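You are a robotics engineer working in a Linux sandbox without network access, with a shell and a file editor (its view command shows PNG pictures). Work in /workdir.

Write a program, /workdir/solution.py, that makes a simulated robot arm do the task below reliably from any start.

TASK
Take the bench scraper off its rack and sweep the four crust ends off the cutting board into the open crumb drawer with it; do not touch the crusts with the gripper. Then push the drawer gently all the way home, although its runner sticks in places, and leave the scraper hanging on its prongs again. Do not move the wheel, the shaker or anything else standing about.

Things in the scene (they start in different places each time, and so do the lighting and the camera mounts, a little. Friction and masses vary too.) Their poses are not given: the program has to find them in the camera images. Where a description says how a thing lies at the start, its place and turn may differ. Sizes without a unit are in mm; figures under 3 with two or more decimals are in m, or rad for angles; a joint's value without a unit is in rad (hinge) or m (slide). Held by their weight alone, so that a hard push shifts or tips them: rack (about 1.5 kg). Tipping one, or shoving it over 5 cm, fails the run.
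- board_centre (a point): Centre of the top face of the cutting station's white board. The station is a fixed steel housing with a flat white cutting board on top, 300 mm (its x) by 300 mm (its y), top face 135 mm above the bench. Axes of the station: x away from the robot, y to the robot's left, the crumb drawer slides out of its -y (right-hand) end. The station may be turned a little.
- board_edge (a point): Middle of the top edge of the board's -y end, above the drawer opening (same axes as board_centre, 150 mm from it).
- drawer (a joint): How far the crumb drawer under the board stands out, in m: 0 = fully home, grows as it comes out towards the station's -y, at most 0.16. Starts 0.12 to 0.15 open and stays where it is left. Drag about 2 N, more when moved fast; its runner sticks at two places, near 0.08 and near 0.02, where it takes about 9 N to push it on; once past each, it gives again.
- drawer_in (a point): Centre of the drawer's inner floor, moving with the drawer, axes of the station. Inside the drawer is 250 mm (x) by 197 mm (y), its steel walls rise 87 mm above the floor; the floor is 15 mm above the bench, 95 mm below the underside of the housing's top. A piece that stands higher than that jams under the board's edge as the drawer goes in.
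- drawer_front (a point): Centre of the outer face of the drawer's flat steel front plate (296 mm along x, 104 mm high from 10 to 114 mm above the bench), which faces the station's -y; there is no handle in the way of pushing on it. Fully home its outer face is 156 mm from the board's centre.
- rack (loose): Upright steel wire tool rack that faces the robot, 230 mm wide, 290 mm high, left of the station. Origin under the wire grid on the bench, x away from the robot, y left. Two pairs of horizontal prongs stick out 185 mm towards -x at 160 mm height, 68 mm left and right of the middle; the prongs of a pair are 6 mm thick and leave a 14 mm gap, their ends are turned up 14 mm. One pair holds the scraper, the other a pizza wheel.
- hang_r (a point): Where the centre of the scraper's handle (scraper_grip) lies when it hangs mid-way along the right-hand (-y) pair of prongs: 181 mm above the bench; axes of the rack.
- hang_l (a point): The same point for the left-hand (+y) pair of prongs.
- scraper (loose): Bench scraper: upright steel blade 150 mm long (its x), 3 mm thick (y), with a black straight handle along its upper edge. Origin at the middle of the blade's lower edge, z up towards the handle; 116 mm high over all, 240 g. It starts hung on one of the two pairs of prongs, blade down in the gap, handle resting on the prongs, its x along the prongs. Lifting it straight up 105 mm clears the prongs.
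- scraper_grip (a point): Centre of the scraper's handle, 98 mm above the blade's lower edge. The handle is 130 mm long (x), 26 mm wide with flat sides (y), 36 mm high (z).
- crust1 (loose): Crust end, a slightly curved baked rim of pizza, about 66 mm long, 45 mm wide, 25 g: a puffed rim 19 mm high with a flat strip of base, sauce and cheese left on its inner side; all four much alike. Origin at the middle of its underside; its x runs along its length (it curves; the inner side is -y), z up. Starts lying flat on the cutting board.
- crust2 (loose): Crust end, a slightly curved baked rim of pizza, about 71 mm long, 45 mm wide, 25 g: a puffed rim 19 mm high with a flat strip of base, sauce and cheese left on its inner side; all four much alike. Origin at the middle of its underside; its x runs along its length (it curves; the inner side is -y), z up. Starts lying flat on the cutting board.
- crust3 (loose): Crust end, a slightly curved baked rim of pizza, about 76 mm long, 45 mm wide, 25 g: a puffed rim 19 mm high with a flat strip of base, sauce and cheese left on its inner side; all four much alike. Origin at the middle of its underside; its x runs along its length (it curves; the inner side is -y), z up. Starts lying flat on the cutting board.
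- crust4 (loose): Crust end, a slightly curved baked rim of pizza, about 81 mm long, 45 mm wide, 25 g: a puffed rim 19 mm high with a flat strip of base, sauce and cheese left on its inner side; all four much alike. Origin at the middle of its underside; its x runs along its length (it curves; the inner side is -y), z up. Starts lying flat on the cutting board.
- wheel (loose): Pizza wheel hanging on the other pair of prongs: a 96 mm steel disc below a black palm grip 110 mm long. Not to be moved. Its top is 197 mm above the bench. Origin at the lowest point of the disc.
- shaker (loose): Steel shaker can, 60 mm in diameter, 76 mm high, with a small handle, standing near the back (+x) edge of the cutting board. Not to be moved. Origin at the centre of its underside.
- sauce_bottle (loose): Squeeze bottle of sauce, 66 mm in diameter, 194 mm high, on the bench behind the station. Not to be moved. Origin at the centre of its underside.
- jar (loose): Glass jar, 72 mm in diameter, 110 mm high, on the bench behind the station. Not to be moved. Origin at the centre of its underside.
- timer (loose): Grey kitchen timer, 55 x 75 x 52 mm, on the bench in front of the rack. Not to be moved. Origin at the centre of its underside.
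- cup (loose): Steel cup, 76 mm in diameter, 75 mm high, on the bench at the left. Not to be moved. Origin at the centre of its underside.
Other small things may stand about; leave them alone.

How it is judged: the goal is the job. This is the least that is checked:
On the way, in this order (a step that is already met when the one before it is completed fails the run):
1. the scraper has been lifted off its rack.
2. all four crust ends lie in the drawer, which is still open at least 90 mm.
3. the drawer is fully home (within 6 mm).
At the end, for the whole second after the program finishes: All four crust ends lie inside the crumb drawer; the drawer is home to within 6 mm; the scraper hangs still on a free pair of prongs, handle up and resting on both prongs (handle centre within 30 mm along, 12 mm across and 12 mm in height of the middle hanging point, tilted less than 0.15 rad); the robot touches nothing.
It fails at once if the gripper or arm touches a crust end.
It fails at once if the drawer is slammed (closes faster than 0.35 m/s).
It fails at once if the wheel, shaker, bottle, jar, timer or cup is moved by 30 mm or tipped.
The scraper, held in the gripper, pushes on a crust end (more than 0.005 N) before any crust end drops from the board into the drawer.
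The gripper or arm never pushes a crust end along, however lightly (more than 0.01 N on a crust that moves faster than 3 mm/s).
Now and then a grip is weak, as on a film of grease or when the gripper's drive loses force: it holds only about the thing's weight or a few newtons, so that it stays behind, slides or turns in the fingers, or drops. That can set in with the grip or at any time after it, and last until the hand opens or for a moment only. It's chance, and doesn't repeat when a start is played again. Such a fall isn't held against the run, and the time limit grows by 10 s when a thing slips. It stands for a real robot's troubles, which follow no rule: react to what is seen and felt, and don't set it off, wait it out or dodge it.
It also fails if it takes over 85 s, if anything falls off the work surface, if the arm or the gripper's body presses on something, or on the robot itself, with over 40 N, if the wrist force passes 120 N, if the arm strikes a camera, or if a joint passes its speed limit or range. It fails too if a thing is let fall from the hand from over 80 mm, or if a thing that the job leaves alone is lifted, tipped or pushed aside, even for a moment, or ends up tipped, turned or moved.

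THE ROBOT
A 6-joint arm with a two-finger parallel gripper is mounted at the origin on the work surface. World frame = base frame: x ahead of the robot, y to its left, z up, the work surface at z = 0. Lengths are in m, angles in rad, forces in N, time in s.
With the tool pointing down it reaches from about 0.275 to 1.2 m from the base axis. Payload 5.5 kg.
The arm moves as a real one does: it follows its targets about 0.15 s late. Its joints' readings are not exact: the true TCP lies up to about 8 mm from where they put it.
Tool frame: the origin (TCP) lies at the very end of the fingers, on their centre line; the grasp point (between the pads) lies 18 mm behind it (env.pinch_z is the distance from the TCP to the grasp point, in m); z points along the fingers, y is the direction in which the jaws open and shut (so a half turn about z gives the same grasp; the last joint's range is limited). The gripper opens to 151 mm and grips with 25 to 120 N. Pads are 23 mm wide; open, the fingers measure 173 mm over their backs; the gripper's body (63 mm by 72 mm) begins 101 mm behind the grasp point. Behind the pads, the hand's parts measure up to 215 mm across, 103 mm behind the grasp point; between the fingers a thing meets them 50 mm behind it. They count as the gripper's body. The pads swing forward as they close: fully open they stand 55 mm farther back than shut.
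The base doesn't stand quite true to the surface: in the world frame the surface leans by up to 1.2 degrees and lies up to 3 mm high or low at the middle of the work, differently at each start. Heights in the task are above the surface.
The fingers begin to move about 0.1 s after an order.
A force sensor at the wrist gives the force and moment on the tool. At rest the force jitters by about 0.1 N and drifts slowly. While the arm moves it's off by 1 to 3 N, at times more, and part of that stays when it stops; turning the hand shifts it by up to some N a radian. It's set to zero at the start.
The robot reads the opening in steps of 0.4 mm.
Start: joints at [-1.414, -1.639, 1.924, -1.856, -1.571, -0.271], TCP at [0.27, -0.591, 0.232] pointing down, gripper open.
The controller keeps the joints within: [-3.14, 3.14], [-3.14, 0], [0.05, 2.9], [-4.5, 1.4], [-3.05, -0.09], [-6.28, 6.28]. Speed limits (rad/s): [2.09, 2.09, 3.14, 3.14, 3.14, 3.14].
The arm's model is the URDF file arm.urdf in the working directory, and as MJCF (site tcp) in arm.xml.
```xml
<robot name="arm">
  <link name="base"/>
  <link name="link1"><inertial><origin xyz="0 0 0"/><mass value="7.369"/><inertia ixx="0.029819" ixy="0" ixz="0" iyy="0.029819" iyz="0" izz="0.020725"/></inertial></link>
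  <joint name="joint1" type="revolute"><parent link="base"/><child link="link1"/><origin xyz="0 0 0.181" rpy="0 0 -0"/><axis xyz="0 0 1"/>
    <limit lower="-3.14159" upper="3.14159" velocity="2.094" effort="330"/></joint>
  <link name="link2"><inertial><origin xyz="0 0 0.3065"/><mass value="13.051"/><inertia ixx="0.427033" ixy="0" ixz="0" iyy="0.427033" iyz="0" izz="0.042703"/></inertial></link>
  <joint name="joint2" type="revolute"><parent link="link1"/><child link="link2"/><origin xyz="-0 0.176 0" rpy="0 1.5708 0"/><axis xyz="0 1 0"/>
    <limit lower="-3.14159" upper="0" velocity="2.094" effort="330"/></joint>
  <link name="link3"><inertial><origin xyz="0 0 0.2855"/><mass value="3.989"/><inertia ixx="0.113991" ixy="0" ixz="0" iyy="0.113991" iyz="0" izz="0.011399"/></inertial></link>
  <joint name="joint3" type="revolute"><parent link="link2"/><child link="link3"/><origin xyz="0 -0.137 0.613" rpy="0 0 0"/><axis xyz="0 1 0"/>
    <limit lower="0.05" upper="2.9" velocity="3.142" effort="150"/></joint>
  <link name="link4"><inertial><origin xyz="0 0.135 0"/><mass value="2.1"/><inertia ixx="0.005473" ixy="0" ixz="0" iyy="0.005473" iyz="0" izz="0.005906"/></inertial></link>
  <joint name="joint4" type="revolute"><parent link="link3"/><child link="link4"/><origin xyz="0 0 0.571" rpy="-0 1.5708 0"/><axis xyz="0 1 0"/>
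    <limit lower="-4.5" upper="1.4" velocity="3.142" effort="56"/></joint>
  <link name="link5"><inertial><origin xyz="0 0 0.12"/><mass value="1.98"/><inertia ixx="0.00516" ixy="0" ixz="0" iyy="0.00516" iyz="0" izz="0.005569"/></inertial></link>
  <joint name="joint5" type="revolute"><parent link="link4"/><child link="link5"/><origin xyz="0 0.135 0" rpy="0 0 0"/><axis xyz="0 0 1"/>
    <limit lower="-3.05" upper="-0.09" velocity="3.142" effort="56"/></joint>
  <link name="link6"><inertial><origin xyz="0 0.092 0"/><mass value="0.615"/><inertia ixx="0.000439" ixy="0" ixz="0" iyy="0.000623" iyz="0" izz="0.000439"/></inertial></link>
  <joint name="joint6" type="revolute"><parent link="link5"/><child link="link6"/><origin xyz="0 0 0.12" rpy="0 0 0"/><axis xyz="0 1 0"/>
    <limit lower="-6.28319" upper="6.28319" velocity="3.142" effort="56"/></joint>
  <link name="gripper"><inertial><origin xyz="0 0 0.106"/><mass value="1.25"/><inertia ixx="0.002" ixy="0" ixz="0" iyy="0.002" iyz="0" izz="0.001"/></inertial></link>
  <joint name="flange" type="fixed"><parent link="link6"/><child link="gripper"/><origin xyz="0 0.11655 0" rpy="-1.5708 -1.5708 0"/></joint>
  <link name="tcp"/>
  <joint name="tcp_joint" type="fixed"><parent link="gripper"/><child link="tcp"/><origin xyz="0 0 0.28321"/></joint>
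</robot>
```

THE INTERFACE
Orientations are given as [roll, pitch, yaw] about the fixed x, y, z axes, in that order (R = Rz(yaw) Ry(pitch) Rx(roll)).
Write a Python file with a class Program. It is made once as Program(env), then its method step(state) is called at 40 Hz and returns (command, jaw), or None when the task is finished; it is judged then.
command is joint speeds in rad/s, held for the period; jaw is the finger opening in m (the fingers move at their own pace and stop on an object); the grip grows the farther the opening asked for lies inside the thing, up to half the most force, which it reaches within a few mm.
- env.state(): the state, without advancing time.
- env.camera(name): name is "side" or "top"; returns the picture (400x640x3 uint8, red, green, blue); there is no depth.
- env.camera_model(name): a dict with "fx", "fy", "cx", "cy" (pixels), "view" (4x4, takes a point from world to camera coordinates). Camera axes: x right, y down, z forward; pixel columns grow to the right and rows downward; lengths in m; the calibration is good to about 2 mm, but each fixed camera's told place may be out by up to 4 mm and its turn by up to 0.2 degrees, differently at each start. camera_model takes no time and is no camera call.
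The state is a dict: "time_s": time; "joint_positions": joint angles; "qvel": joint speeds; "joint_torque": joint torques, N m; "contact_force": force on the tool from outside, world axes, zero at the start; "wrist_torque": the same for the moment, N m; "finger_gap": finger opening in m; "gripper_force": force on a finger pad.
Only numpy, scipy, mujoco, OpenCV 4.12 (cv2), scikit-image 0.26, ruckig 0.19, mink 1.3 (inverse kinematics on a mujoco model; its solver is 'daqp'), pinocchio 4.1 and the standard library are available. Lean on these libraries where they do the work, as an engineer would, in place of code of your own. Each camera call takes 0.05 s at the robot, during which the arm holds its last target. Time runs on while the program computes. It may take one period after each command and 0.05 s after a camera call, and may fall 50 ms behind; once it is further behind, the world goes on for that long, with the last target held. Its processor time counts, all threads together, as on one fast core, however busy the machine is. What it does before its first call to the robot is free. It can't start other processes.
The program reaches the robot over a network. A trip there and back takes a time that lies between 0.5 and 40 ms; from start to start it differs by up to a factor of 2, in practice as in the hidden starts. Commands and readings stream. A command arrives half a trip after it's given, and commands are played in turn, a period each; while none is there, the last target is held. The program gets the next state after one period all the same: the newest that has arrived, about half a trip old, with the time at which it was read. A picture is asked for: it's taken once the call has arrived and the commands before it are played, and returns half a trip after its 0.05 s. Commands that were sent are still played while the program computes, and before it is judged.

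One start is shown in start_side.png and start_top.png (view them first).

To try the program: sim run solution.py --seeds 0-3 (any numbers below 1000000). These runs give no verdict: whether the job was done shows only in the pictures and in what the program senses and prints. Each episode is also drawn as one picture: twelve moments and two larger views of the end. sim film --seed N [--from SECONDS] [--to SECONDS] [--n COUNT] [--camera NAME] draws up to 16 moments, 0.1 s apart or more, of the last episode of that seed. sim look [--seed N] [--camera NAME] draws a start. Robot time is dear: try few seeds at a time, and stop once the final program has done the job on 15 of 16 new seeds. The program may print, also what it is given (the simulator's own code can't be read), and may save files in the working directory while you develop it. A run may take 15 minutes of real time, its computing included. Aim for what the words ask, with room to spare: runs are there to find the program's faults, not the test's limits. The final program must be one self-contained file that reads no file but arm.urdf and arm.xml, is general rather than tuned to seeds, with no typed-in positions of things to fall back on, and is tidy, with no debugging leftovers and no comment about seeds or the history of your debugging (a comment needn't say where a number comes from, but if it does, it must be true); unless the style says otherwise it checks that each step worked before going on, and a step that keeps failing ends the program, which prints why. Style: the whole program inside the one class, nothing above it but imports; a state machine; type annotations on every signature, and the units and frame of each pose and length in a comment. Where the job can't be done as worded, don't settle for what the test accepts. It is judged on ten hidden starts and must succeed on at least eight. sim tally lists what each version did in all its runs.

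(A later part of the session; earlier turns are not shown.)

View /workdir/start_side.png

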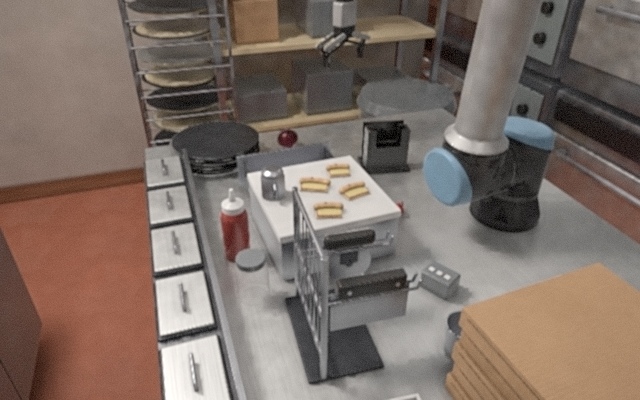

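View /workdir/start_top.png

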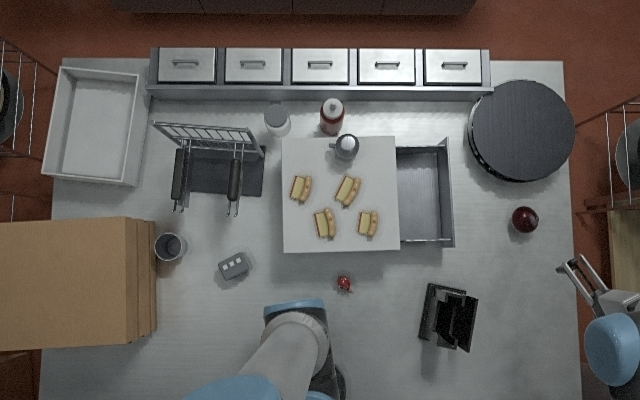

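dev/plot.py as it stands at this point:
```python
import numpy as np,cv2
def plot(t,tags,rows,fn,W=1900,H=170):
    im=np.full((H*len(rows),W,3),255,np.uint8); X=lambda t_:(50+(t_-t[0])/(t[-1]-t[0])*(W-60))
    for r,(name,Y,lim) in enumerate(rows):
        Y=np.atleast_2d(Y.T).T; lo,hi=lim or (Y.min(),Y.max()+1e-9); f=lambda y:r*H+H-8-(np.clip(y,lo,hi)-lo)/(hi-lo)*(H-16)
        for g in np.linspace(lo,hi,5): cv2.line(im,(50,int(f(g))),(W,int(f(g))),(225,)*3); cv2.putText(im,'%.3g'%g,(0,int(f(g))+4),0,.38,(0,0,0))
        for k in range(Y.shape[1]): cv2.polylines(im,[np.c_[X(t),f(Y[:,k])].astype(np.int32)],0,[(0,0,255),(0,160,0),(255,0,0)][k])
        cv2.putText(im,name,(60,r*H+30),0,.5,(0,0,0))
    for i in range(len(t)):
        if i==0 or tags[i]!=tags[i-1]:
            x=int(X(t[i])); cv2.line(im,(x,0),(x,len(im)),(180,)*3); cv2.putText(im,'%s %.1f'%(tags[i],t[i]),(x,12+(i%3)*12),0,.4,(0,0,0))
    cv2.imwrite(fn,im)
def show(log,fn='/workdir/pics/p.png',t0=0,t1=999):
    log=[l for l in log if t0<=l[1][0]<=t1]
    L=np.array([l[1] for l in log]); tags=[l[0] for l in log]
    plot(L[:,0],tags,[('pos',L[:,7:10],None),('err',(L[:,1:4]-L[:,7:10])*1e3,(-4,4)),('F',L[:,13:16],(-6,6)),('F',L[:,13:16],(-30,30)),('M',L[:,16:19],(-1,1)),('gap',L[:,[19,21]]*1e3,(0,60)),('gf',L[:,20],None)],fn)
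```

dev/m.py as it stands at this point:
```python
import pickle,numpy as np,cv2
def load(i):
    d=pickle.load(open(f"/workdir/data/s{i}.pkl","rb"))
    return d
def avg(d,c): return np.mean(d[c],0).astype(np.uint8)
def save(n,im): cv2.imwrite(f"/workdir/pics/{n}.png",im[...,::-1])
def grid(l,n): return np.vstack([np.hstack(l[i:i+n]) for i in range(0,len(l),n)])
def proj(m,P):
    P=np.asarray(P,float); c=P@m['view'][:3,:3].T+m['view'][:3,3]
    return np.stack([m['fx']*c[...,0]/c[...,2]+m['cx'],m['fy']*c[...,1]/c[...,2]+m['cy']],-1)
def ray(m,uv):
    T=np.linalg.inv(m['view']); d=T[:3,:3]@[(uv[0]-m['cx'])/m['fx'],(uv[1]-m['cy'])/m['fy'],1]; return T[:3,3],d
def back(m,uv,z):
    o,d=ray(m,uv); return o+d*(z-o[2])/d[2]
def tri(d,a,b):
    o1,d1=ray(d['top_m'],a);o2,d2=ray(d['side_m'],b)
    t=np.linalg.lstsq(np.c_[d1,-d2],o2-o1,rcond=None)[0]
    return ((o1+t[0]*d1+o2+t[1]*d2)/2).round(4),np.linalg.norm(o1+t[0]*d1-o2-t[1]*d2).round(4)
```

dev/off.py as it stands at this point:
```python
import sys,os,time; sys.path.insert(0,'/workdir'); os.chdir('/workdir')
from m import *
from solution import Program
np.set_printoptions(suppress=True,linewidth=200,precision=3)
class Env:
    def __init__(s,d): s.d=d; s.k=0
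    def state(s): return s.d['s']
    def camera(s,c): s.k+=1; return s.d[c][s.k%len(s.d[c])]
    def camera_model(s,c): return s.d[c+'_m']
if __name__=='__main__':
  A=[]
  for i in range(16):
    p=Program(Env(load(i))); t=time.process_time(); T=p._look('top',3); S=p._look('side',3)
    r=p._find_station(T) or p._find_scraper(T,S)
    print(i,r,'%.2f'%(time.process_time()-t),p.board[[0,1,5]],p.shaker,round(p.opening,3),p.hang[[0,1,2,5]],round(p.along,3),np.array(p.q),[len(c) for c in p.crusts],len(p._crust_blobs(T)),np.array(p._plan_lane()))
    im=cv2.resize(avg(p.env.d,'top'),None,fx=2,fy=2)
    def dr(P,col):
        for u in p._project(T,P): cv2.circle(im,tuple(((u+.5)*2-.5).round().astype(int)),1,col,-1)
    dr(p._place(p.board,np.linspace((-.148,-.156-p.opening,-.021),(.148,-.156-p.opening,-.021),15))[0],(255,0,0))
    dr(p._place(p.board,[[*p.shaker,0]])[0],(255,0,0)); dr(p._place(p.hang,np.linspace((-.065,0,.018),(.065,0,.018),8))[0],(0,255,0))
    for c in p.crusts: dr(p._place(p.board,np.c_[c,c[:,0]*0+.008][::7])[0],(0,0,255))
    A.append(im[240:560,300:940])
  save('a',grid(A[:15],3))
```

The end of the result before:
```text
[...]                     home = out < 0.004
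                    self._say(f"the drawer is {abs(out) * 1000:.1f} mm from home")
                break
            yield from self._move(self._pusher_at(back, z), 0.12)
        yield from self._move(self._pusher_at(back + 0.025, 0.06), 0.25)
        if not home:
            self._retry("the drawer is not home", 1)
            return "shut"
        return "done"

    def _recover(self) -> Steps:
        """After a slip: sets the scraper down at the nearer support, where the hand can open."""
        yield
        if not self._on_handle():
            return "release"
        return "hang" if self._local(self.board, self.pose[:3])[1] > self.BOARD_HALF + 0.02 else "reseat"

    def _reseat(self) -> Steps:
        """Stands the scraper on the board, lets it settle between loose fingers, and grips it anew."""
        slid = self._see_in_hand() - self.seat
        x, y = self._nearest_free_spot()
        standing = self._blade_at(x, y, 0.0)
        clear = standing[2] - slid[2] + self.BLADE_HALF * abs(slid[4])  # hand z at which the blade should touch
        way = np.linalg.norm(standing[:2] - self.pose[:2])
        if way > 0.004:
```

```bash
cd /workdir/dev; python -c "
from plot import *;from m import *
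log,im,_=pickle.load(open('../data/run_491662.pkl','rb')); show(log,t0=11,t1=29)"
```

View /workdir/pics/p.png

View /workdir/pics/film_35_15.png

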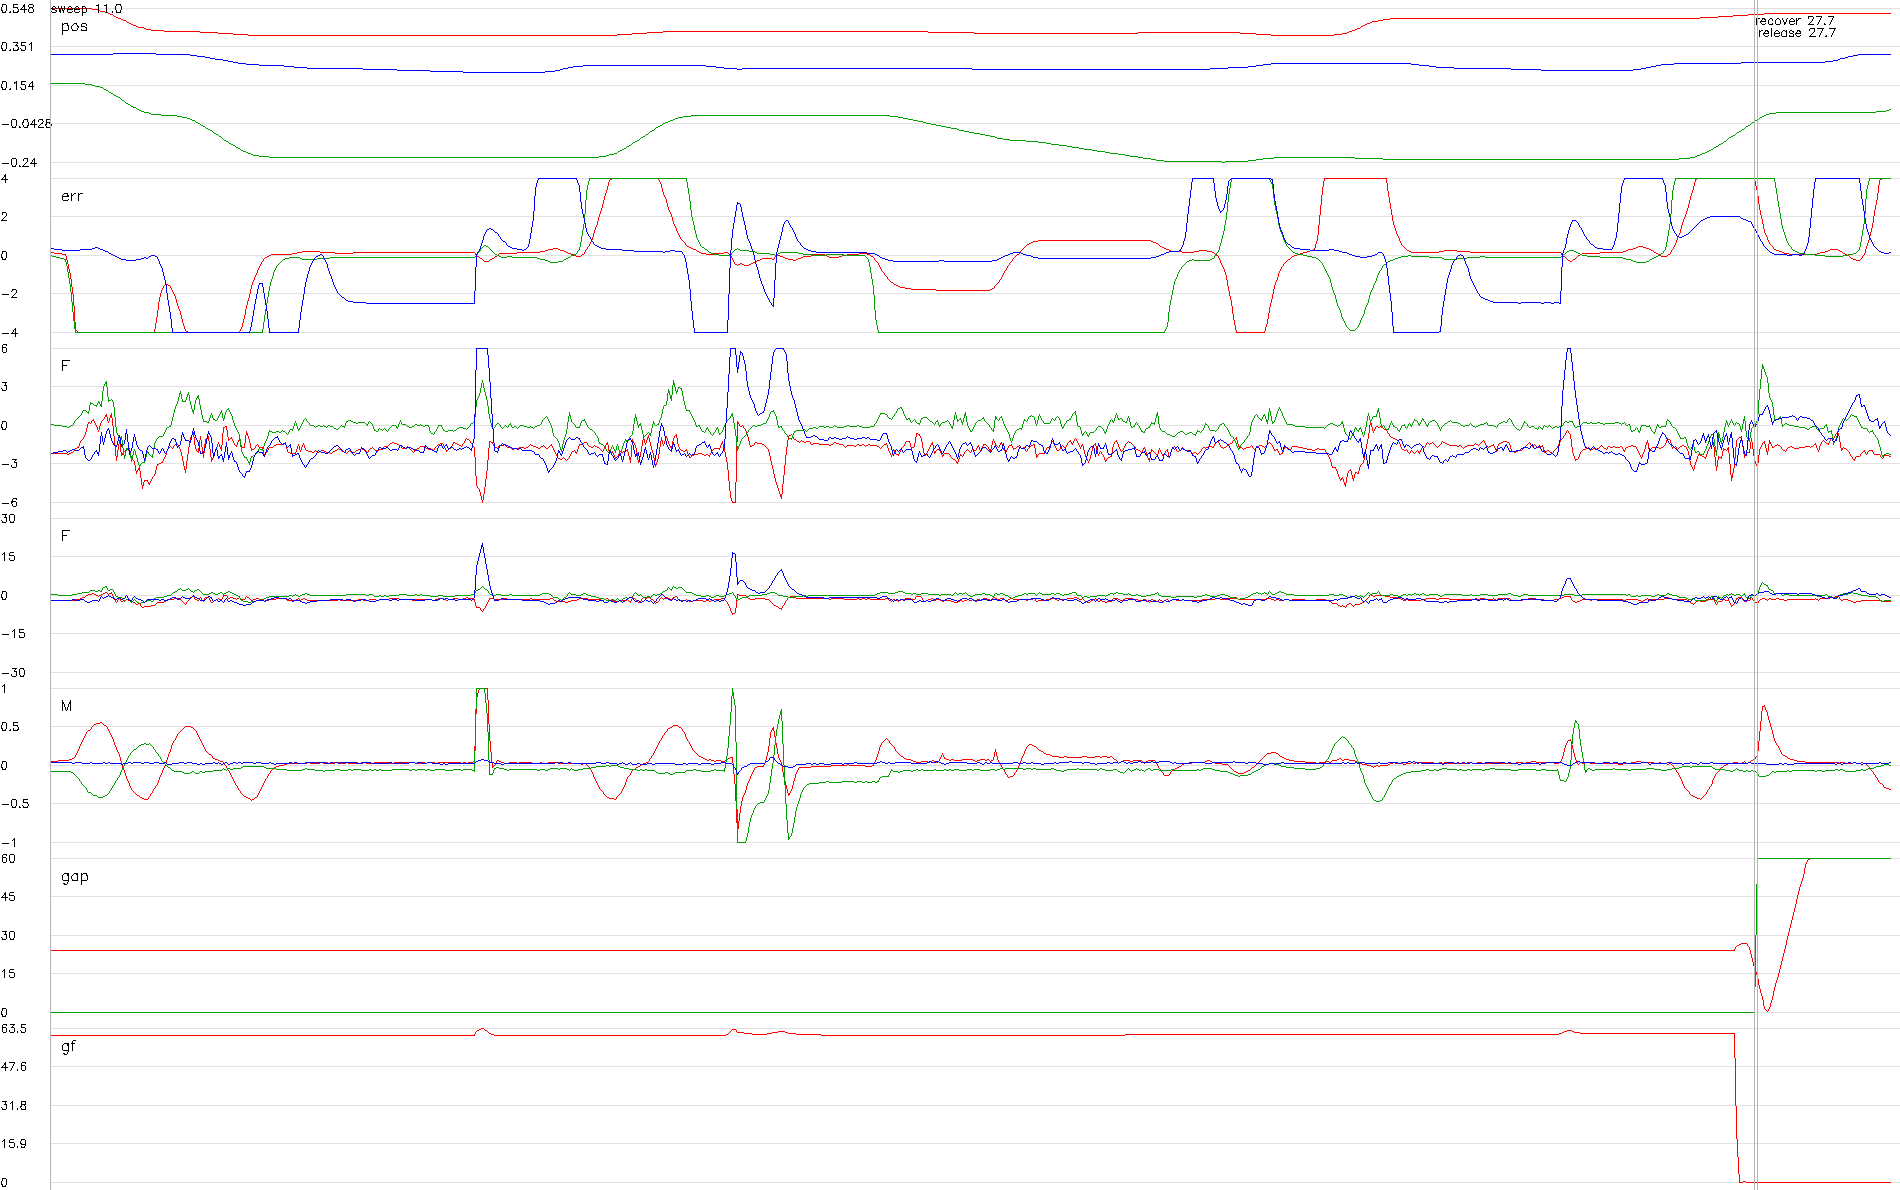

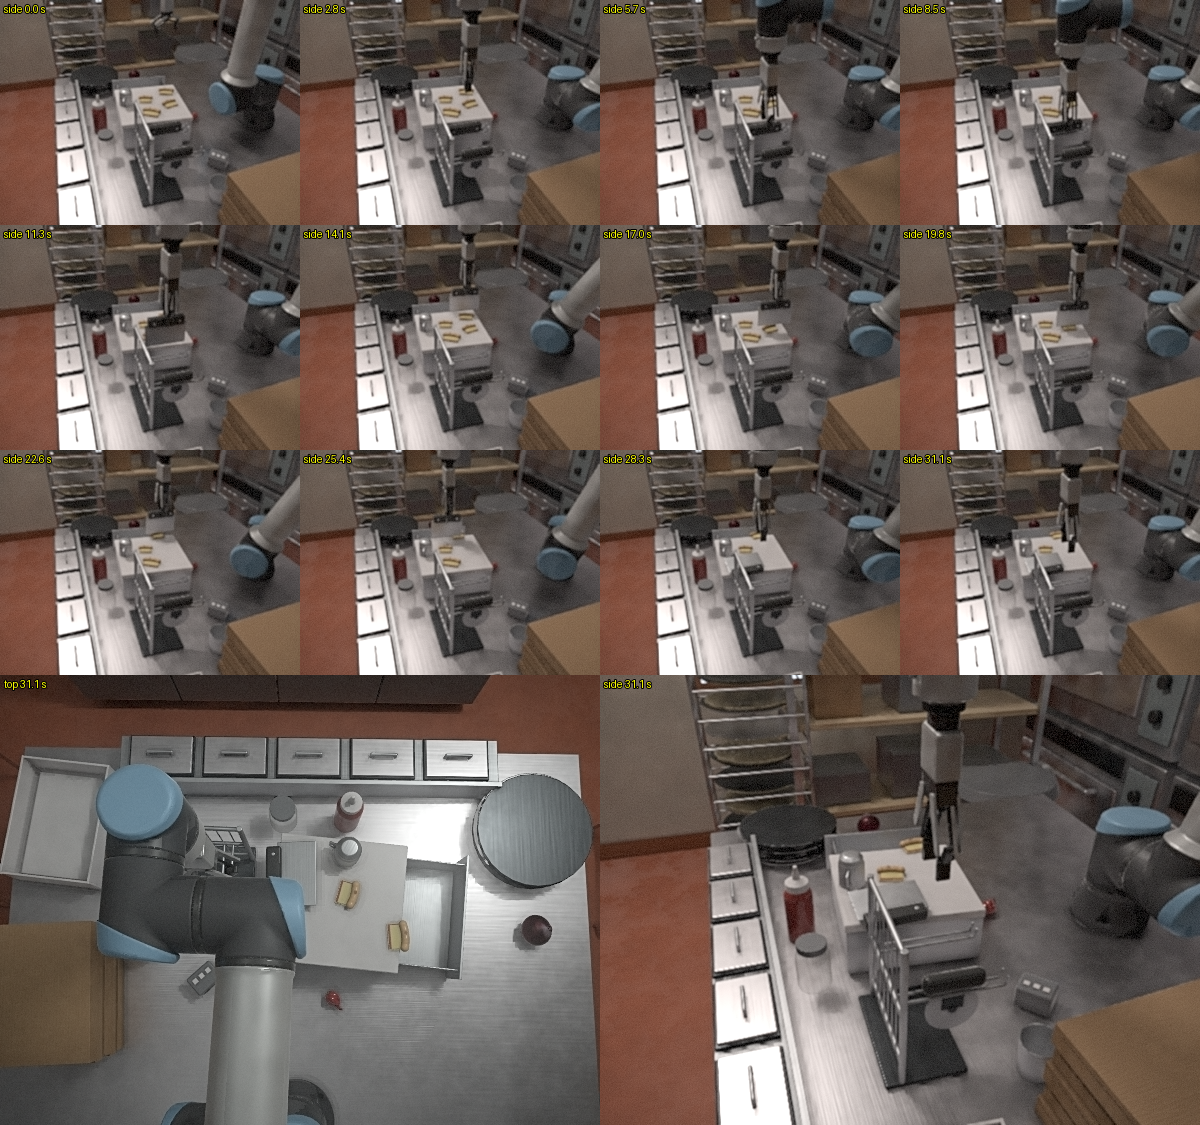

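```bash
cd /workdir/dev; cat > seg.py <<'E'
from off import *
log,im,o=pickle.load(open('data/run_491662.pkl','rb'))
A=[]
d=load(14); 
for k,(d,rgb) in enumerate([(d,im[0][3]),(d,[i for i in im if i[1]=='top'][1][3])]+[(load(i),None) for i in (7,8,12,1)]):
    if rgb is not None: d=dict(d); d.update(top=[rgb],top_m=im[0][4])
    p=Program(Env(d)); T=p._look('top',1)
    if k!=1: p._find_station(T); b=p.board
    p.board=b; cr=p._crusts_on_board(T); p.crusts=cr
    x,y=np.meshgrid(np.arange(.16,-.16,-.0006),np.arange(.17,-.2,-.0006),indexing='ij')
    uv=p._project(T,p._place(p.board,np.c_[x.ravel(),y.ravel(),x.ravel()*0+.008])[0]).reshape(*x.shape,2).astype(np.float32)
    R=cv2.remap(d['top'][0],uv,None,cv2.INTER_CUBIC)
    f=lambda x,y:(int((.17-y)/.0006),int((.16-x)/.0006))
    for c in cr:
        cv2.polylines(R,[cv2.convexHull(np.array([f(*q) for q in c]))],1,(0,0,255))
    lane,st,_=p._plan_lane(); cv2.line(R,f(lane+.075,st),f(lane-.075,st),(255,0,0),3); A.append(R)
    print([len(c) for c in cr],np.percentile(T['yellow'][150:240,290:400]-np.median(T['yellow']),[5,30,50,70,85,90,95,99]))
save('a',grid(A,3))
E
python seg.py
```

View /workdir/pics/a.png

```text
[404, 275, 345, 394] [-0.005  0.002  0.008  0.012  0.155  0.238  0.278  0.333]
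[405, 263] [-0.007  0.     0.003  0.006  0.021  0.11   0.243  0.299]
[392, 336, 377, 451] [0.008 0.015 0.018 0.023 0.176 0.262 0.295 0.339]
[396, 475, 507, 445] [0.035 0.046 0.05  0.059 0.272 0.329 0.362 0.508]
[452, 356, 439, 407] [-0.006  0.006  0.01   0.014  0.13   0.269  0.333  0.479]
[428, 486, 390, 414] [-0.013  0.021  0.024  0.028  0.214  0.289  0.32   0.395]
```

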